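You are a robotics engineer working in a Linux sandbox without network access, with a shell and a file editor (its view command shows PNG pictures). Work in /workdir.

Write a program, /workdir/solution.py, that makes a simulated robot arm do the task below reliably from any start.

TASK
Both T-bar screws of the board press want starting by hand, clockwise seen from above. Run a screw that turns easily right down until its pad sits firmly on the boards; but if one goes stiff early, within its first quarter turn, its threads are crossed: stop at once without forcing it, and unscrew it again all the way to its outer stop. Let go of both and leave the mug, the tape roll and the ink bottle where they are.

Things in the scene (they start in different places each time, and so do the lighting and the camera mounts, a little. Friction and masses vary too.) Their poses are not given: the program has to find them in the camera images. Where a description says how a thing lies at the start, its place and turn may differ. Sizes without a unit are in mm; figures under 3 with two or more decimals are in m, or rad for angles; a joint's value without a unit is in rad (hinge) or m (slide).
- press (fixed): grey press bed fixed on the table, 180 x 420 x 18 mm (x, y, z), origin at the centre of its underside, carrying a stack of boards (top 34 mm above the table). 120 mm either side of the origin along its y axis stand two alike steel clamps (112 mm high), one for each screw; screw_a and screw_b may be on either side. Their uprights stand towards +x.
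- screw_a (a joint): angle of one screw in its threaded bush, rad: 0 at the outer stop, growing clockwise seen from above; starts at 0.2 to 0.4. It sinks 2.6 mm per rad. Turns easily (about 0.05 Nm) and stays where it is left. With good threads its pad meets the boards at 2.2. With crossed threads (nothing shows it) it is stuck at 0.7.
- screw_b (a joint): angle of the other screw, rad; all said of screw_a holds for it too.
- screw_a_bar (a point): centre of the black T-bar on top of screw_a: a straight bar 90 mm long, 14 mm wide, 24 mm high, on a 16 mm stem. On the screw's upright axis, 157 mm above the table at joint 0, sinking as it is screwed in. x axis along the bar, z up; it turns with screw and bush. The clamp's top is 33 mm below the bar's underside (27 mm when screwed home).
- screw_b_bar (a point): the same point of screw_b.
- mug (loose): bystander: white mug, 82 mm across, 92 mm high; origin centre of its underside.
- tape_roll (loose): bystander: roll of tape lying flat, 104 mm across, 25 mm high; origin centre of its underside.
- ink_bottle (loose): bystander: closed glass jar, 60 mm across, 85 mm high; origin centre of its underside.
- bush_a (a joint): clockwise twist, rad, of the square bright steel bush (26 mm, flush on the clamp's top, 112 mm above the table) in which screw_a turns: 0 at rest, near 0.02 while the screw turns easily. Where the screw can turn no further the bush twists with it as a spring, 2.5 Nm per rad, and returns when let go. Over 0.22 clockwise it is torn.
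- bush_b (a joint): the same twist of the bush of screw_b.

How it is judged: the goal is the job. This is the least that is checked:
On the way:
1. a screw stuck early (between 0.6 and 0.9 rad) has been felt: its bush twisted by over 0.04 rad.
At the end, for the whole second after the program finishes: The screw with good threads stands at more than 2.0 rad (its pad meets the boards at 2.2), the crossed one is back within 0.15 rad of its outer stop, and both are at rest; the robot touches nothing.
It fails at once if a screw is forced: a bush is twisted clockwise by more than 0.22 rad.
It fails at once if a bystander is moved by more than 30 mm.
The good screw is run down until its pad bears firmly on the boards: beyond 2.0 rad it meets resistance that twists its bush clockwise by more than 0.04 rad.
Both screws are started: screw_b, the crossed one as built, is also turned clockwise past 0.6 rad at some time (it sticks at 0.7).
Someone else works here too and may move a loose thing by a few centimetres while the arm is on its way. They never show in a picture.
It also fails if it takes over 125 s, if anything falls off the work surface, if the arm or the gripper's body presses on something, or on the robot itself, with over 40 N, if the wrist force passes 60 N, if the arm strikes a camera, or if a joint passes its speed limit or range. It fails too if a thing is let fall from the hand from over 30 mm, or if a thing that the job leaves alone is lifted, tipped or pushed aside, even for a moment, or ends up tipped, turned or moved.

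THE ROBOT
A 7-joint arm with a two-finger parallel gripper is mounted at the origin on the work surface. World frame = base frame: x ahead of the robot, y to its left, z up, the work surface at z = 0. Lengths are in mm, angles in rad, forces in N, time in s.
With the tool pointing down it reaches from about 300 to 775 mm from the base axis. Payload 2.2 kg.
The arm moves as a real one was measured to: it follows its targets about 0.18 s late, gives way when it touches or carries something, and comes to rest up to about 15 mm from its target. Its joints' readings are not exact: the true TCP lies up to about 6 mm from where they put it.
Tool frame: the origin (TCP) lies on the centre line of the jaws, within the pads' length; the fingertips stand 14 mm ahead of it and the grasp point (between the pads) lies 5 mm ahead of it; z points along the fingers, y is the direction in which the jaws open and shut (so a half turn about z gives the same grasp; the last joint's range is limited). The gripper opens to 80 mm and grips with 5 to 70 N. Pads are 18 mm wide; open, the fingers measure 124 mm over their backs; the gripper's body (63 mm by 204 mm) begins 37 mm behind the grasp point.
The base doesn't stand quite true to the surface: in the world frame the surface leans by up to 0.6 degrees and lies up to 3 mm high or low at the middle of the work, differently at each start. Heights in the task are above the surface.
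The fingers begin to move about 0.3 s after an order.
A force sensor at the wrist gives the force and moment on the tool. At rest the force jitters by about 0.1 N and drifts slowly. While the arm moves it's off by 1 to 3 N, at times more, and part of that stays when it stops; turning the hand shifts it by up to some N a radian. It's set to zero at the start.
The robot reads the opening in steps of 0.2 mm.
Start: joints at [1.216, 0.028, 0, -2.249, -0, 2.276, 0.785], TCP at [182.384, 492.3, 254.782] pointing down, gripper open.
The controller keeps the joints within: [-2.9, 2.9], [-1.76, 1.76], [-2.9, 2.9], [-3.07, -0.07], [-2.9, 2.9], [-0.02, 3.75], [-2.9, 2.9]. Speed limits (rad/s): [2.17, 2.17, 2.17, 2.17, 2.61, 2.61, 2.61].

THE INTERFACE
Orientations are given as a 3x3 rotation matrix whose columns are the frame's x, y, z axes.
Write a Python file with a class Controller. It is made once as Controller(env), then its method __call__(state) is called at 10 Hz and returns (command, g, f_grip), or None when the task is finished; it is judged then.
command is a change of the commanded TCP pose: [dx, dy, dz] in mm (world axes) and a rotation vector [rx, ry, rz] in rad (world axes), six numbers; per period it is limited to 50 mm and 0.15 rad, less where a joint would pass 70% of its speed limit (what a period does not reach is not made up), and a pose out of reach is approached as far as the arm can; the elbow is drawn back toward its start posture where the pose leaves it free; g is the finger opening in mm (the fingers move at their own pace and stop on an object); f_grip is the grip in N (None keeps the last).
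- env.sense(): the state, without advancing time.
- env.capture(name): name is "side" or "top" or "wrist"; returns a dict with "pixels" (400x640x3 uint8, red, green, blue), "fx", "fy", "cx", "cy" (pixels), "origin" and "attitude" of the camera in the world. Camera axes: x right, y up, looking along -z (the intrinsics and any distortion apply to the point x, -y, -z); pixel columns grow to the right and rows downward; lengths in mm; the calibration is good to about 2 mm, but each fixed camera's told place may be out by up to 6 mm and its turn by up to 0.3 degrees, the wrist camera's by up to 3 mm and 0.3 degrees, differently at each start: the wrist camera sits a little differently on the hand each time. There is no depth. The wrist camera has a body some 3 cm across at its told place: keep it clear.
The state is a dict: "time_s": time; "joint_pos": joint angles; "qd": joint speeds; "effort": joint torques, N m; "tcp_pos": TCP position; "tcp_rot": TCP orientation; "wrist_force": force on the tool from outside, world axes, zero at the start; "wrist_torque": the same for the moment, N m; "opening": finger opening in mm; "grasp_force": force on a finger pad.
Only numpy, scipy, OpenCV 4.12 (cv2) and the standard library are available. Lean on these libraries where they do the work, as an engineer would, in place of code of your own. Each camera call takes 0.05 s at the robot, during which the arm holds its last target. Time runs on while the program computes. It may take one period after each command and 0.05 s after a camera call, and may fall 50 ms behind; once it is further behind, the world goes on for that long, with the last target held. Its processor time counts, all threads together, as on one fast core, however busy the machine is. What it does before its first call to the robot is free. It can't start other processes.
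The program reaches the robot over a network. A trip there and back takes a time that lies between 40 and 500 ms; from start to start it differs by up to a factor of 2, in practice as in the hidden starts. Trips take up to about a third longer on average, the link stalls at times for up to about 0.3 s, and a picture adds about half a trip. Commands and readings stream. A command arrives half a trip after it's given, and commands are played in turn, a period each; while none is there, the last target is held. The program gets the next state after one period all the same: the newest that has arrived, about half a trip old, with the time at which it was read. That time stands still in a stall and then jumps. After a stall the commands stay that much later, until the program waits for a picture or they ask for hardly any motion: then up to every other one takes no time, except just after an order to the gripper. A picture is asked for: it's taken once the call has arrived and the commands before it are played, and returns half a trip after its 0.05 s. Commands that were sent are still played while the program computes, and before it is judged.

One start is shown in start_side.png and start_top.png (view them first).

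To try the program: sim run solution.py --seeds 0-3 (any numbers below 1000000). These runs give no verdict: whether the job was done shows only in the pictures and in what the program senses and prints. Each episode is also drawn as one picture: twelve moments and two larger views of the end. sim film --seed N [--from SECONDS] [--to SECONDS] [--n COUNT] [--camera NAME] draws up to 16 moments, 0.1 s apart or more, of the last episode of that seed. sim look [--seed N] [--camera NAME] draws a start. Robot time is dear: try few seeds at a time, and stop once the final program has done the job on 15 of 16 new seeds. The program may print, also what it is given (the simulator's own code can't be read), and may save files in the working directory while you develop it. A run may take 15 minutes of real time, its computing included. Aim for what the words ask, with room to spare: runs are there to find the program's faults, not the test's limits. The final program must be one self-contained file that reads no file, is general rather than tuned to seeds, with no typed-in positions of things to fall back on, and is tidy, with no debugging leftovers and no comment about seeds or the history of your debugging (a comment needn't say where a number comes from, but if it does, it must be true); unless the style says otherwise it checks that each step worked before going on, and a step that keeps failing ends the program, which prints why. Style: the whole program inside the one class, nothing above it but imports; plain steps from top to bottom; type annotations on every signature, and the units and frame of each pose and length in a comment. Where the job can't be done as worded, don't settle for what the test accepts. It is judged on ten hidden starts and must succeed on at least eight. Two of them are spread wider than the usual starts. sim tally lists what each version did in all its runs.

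View /workdir/start_side.png

View /workdir/start_top.png

```bash
cd /workdir; ls -la; sim --help; sim run --help; sim look --help; sim film --help; nproc; python3 -V
```

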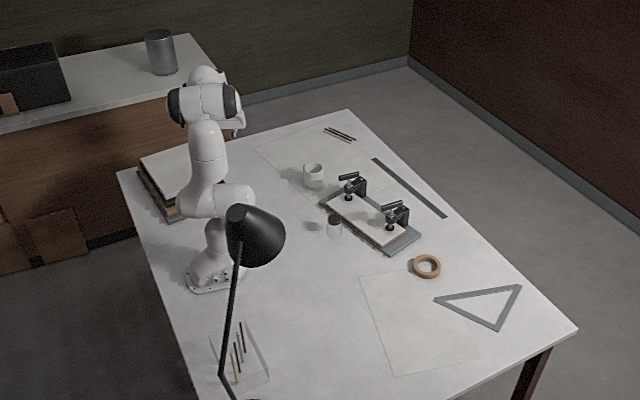

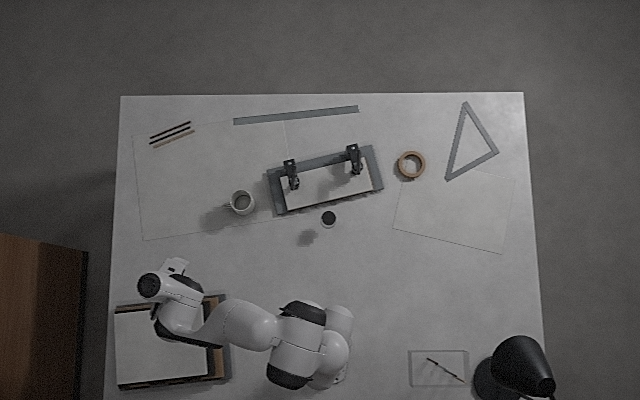

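```text
total 728
drwxr-xr-x  3 agent agent   4096 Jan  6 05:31 .
drwxr-xr-x 23 root  root    4096 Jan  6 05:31 ..
drwxr-xr-x  2 agent agent   4096 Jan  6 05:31 pics
-rw-r--r--  1 agent agent 374208 Jan  1  1970 start_side.png
-rw-r--r--  1 agent agent 353091 Jan  1  1970 start_top.png
usage: sim [-h] {run,look,film,tally} ...

positional arguments:
  {run,look,film,tally}

options:
  -h, --help            show this help message and exit
usage: sim run [-h] [--seeds SEEDS] [--film] program

positional arguments:
  program

options:
  -h, --help     show this help message and exit
  --seeds SEEDS
  --film
usage: sim look [-h] [--seed SEED] [--camera CAMERA]

options:
  -h, --help       show this help message and exit
  --seed SEED
  --camera CAMERA
usage: sim film [-h] [--seed SEED] [--from START] [--to STOP] [--n N]
                [--camera CAMERA]

options:
  -h, --help       show this help message and exit
  --seed SEED
  --from START
  --to STOP
  --n N
  --camera CAMERA
4
Python 3.13.15
```

```bash
cd /workdir; for s in 1 2 3 4 5 6; do sim look --seed $s --camera top; done; sim look --seed 1 --camera wrist; sim look --seed 1 --camera side; ls -la pics; sim tally
```

```text
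picture: /workdir/pics/look_1.png
picture: /workdir/pics/look_2.png
picture: /workdir/pics/look_3.png
picture: /workdir/pics/look_4.png
picture: /workdir/pics/look_5.png
picture: /workdir/pics/look_6.png
picture: /workdir/pics/look_7.png
picture: /workdir/pics/look_8.png
total 2780
drwxr-xr-x 2 agent agent   4096 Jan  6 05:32 .
drwxr-xr-x 3 agent agent   4096 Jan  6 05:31 ..
-rw-r--r-- 1 agent agent 364997 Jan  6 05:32 look_1.png
-rw-r--r-- 1 agent agent 360025 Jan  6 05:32 look_2.png
-rw-r--r-- 1 agent agent 363572 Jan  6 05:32 look_3.png
-rw-r--r-- 1 agent agent 350445 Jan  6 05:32 look_4.png
-rw-r--r-- 1 agent agent 359798 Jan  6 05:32 look_5.png
-rw-r--r-- 1 agent agent 366144 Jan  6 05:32 look_6.png
-rw-r--r-- 1 agent agent 291412 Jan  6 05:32 look_7.png
-rw-r--r-- 1 agent agent 367413 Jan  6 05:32 look_8.png
no runs yet
```

```bash
cd /workdir; python3 -c "
import cv2,numpy as np
im=[cv2.imread(f'pics/look_{i}.png') for i in range(1,9)]
print(im[0].shape)
cv2.imwrite('m.png',np.vstack([np.hstack(im[i:i+2]) for i in range(0,8,2)]))"
```

View /workdir/m.png

```text
(400, 640, 3)
```

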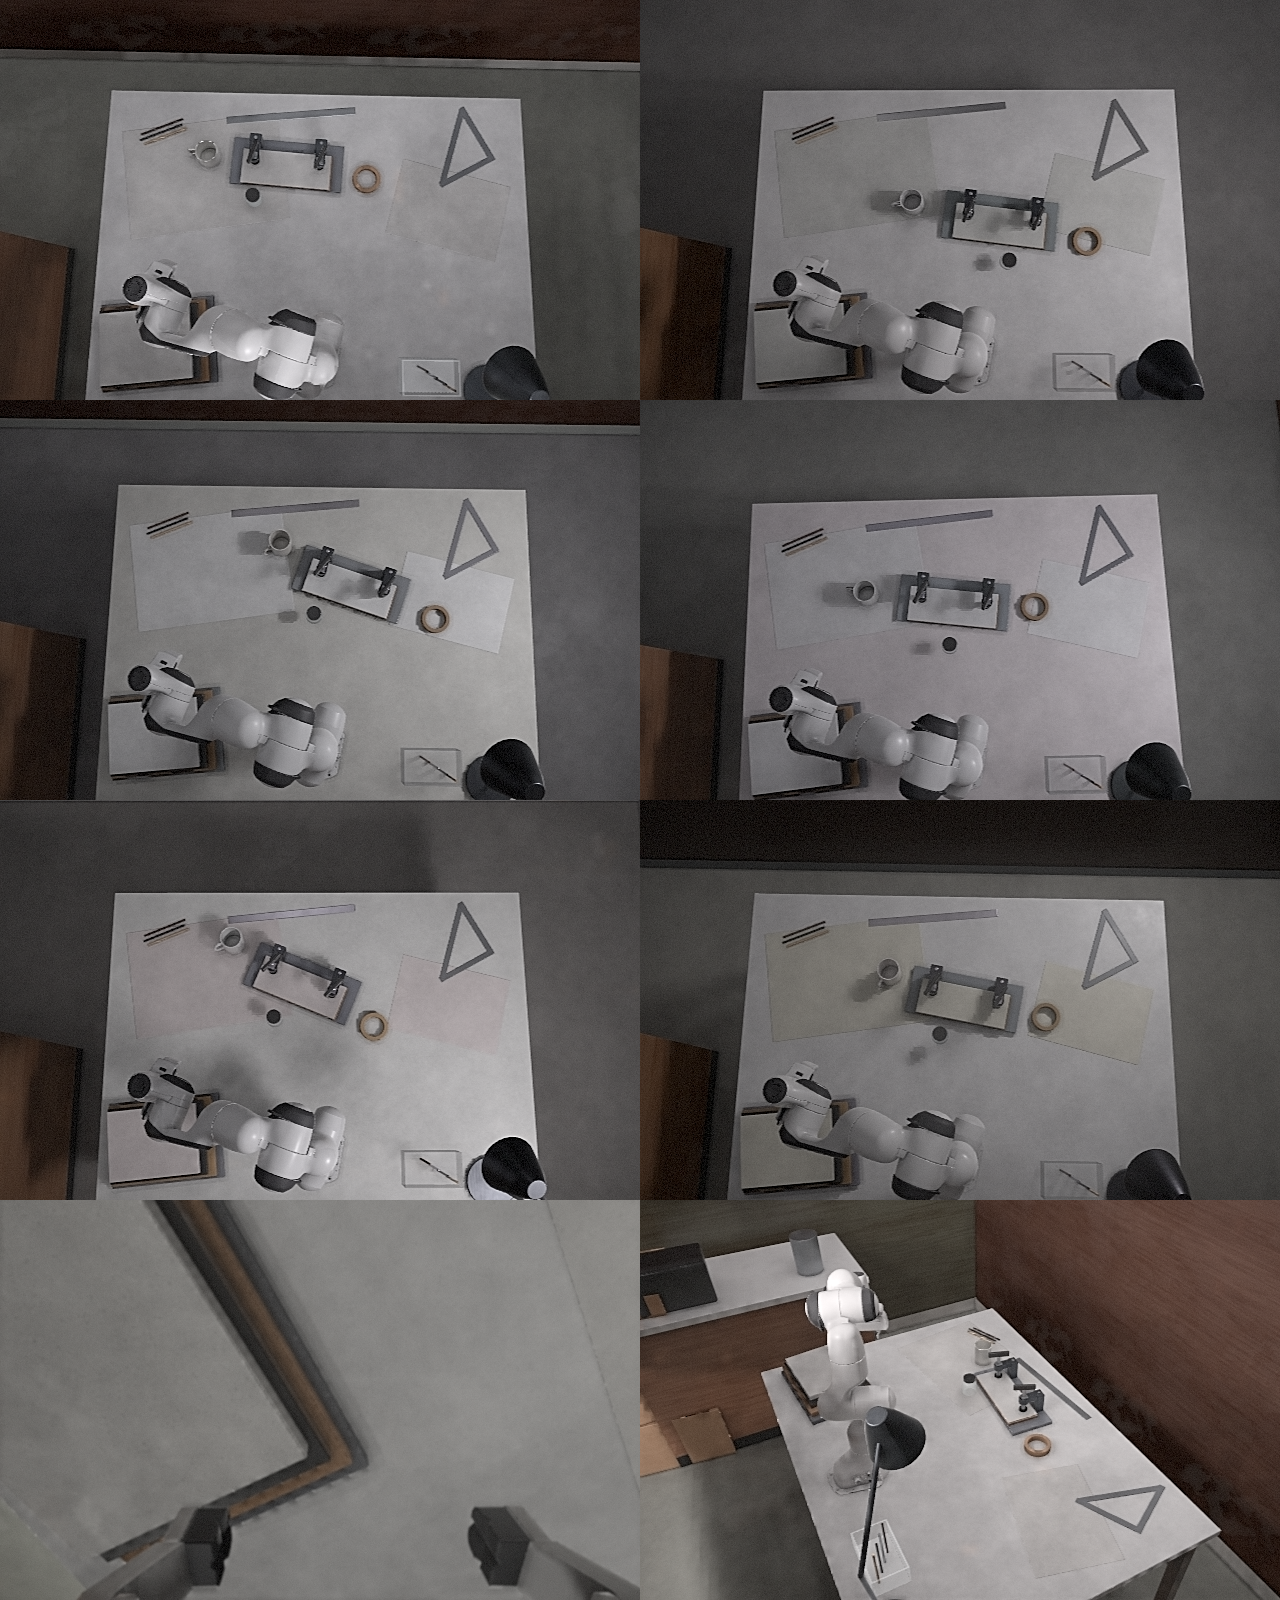

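```bash
cd /workdir; mkdir -p d; cat > probe.py <<'E'
import numpy as np, pickle, time
from scipy.spatial.transform import Rotation as Rot
class Controller:
    def __init__(s, env):
        s.env=env; s.g=s.run(); s.log=[]; s.pics=[]
    def __call__(s, st):
        s.st=st; s.log.append(st)
        return next(s.g, None)
    def cap(s,n):
        c=s.env.capture(n); s.pics.append((n,c,s.env.sense())); 
    def move(s,p,R,v=25):
        d=np.array(p,float)-s.p; r=Rot.from_matrix(R@s.R.T).as_rotvec()
        n=int(max(np.linalg.norm(d)/v,np.linalg.norm(r)/.08,2)*1.5)+1
        u=np.diff((1-np.cos(np.linspace(0,np.pi,n+1)))/2)
        for k in u: yield np.r_[d*k,r*k],80,None
        s.p=np.array(p,float); s.R=R
        for k in range(12): yield np.zeros(6),80,None
        print(s.st['time_s'],s.st['tcp_pos']-s.p,Rot.from_matrix(s.st['tcp_rot']@R.T).as_rotvec(),s.st['joint_pos'],s.st['wrist_force'],s.st['wrist_torque'])
    def run(s):
        print(s.st)
        for n in ('top','side','wrist'):
            s.cap(n); print({k:v for k,v in s.pics[-1][1].items() if k!='pixels'})
        s.p=np.array(s.st['tcp_pos']); s.R=np.array(s.st['tcp_rot'])
        D=np.diag([1.,-1,-1])
        for p,a in (([480,120,300],0),([480,120,230],0),([480,-120,230],0),([480,-120,230],-1.2),([480,-120,230],1.2)):
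            yield from s.move(p,Rot.from_euler('z',a).as_matrix()@D)
            s.cap('wrist')
        s.cap('side')
        pickle.dump((s.log,s.pics),open('d/probe_%d.pkl'%(s.pics[0][1]['origin'][0]*100),'wb'))
E
sim run probe.py --seeds 2; ls d
```

```text
seed 2: ran (22.7 s)
  peaks (forces smoothed over 0.04 s; joint_speed as a share of its limit): {'wrist_N': 1.29, 'joint_speed': 0.31}
  printed:
    {'time_s': 0.0, 'joint_pos': array([ 1.21591385e+00,  2.92048013e-02,  1.07633235e-04, -2.24937571e+00,
           -7.43238517e-06,  2.27627674e+00,  7.85402322e-01]), 'qd': array([ 0.00204712,  0.000698  ,  0.00190426, -0.00272989,  0.00153851,
            0.00123874,  0.00059685]), 'effort': array([-2.75975385e-02, -2.97131041e+01,  6.20414595e-03,  2.10574681e+01,
            4.73914239e-01,  2.34539576e+00, -1.20931867e-02]), 'tcp_pos': array([182.2428324 , 491.94965217, 253.679582  ]), 'tcp_rot': array([[ 3.47378820e-01,  9.37724543e-01, -7.97924320e-04],
           [ 9.37722053e-01, -3.47379736e-01, -2.16117861e-03],
           [-2.30377296e-03,  2.51644417e-06, -9.99997346e-01]]), 'wrist_force': array([0., 0., 0.]), 'wrist_torque': array([ 0.000724  ,  0.00377716, -0.00205719]), 'grasp_force': 0.0, 'opening': 80.40799999999999}
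    {'fx': 531.2282510134096, 'fy': 531.2282510134096, 'cx': 310.92515890550794, 'cy': 205.45074784627826, 'origin': array([ 142.98629663,   10.52661864, 1960.13231839]), 'attitude': array([[ 0.00235368,  0.98441965, -0.17581925],
           [-0.99966674, -0.00220365, -0.02572081],
           [-0.02570752,  0.17582119,  0.98408639]])}
    {'fx': 546.8107156067166, 'fy': 546.8107156067166, 'cx': 336.8534552946607, 'cy': 199.58588035391818, 'origin': array([ -291.59670647, -1408.05625564,  1514.27816767]), 'attitude': array([[ 0.88970287,  0.2792603 , -0.36116822],
           [-0.45616834,  0.5756937 , -0.67859207],
           [ 0.01841845,  0.76849883,  0.63958605]])}
    {'fx': 342.7045339041289, 'fy': 342.7045339041289, 'cx': 319.1802060281098, 'cy': 195.93488739516437, 'origin': array([198.60375086, 572.90885415, 331.32575613]), 'attitude': array([[ 9.37811652e-01,  3.22512865e-01,  1.28431914e-01],
           [-3.47144496e-01,  8.71331793e-01,  3.46801967e-01],
           [-5.87133999e-05, -3.69819358e-01,  9.29103675e-01]])}
    5.0667 [-4.76333339 -2.64159824 -3.07208616] [-0.00467565 -0.0158068   0.0216469 ] [ 0.47530349 -0.14183692 -0.22621094 -2.32914698 -0.04966207  2.20453779
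      1.04395105] [-0.20741899 -0.20891068 -0.01454885] [0.02122956 0.0084296  0.00290862]
    7.2167 [-1.81827543 -1.37733778 -4.16968041] [-0.0191538   0.01112411  0.00517809] [ 0.37497679 -0.00683721 -0.12797894 -2.37392448 -0.02360095  2.35157399
      1.04396825] [-0.23118742 -0.18077691  0.07060635] [ 0.04179459 -0.03500419 -0.00444949]
    10.325 [-7.15207997  2.4658653  -2.01468557] [-0.00810229  0.01065324 -0.01175486] [-0.02889463 -0.02891254 -0.21217809 -2.39566556 -0.02332342  2.35879136
      0.57279726] [-0.14266116 -0.23605246 -0.23051166] [ 0.02327904 -0.02778816 -0.00821985]
    14.275 [-7.57620824  0.52232232 -1.72363825] [-0.00886494  0.01051927  0.02448411] [-0.18042462 -0.02891065 -0.0645604  -2.39565778 -0.01859457  2.35880233
      1.72919705] [-0.31667655 -0.03897103 -0.13783685] [ 0.01309317 -0.05943131 -0.00429291]
    20.4917 [-7.13265364  2.27320021 -1.69343914] [-0.00991499  0.01046438 -0.01244876] [-0.21209663 -0.02892437 -0.02899391 -2.39565812 -0.01831418  2.35879174
     -0.63019391] [-0.01286586 -0.03936922 -0.14647037] [-0.00387563  0.00726488 -0.00201904]
seed 2 drawn, picture: /workdir/pics/film_1_2.png
1 run
probe_14298.pkl
```

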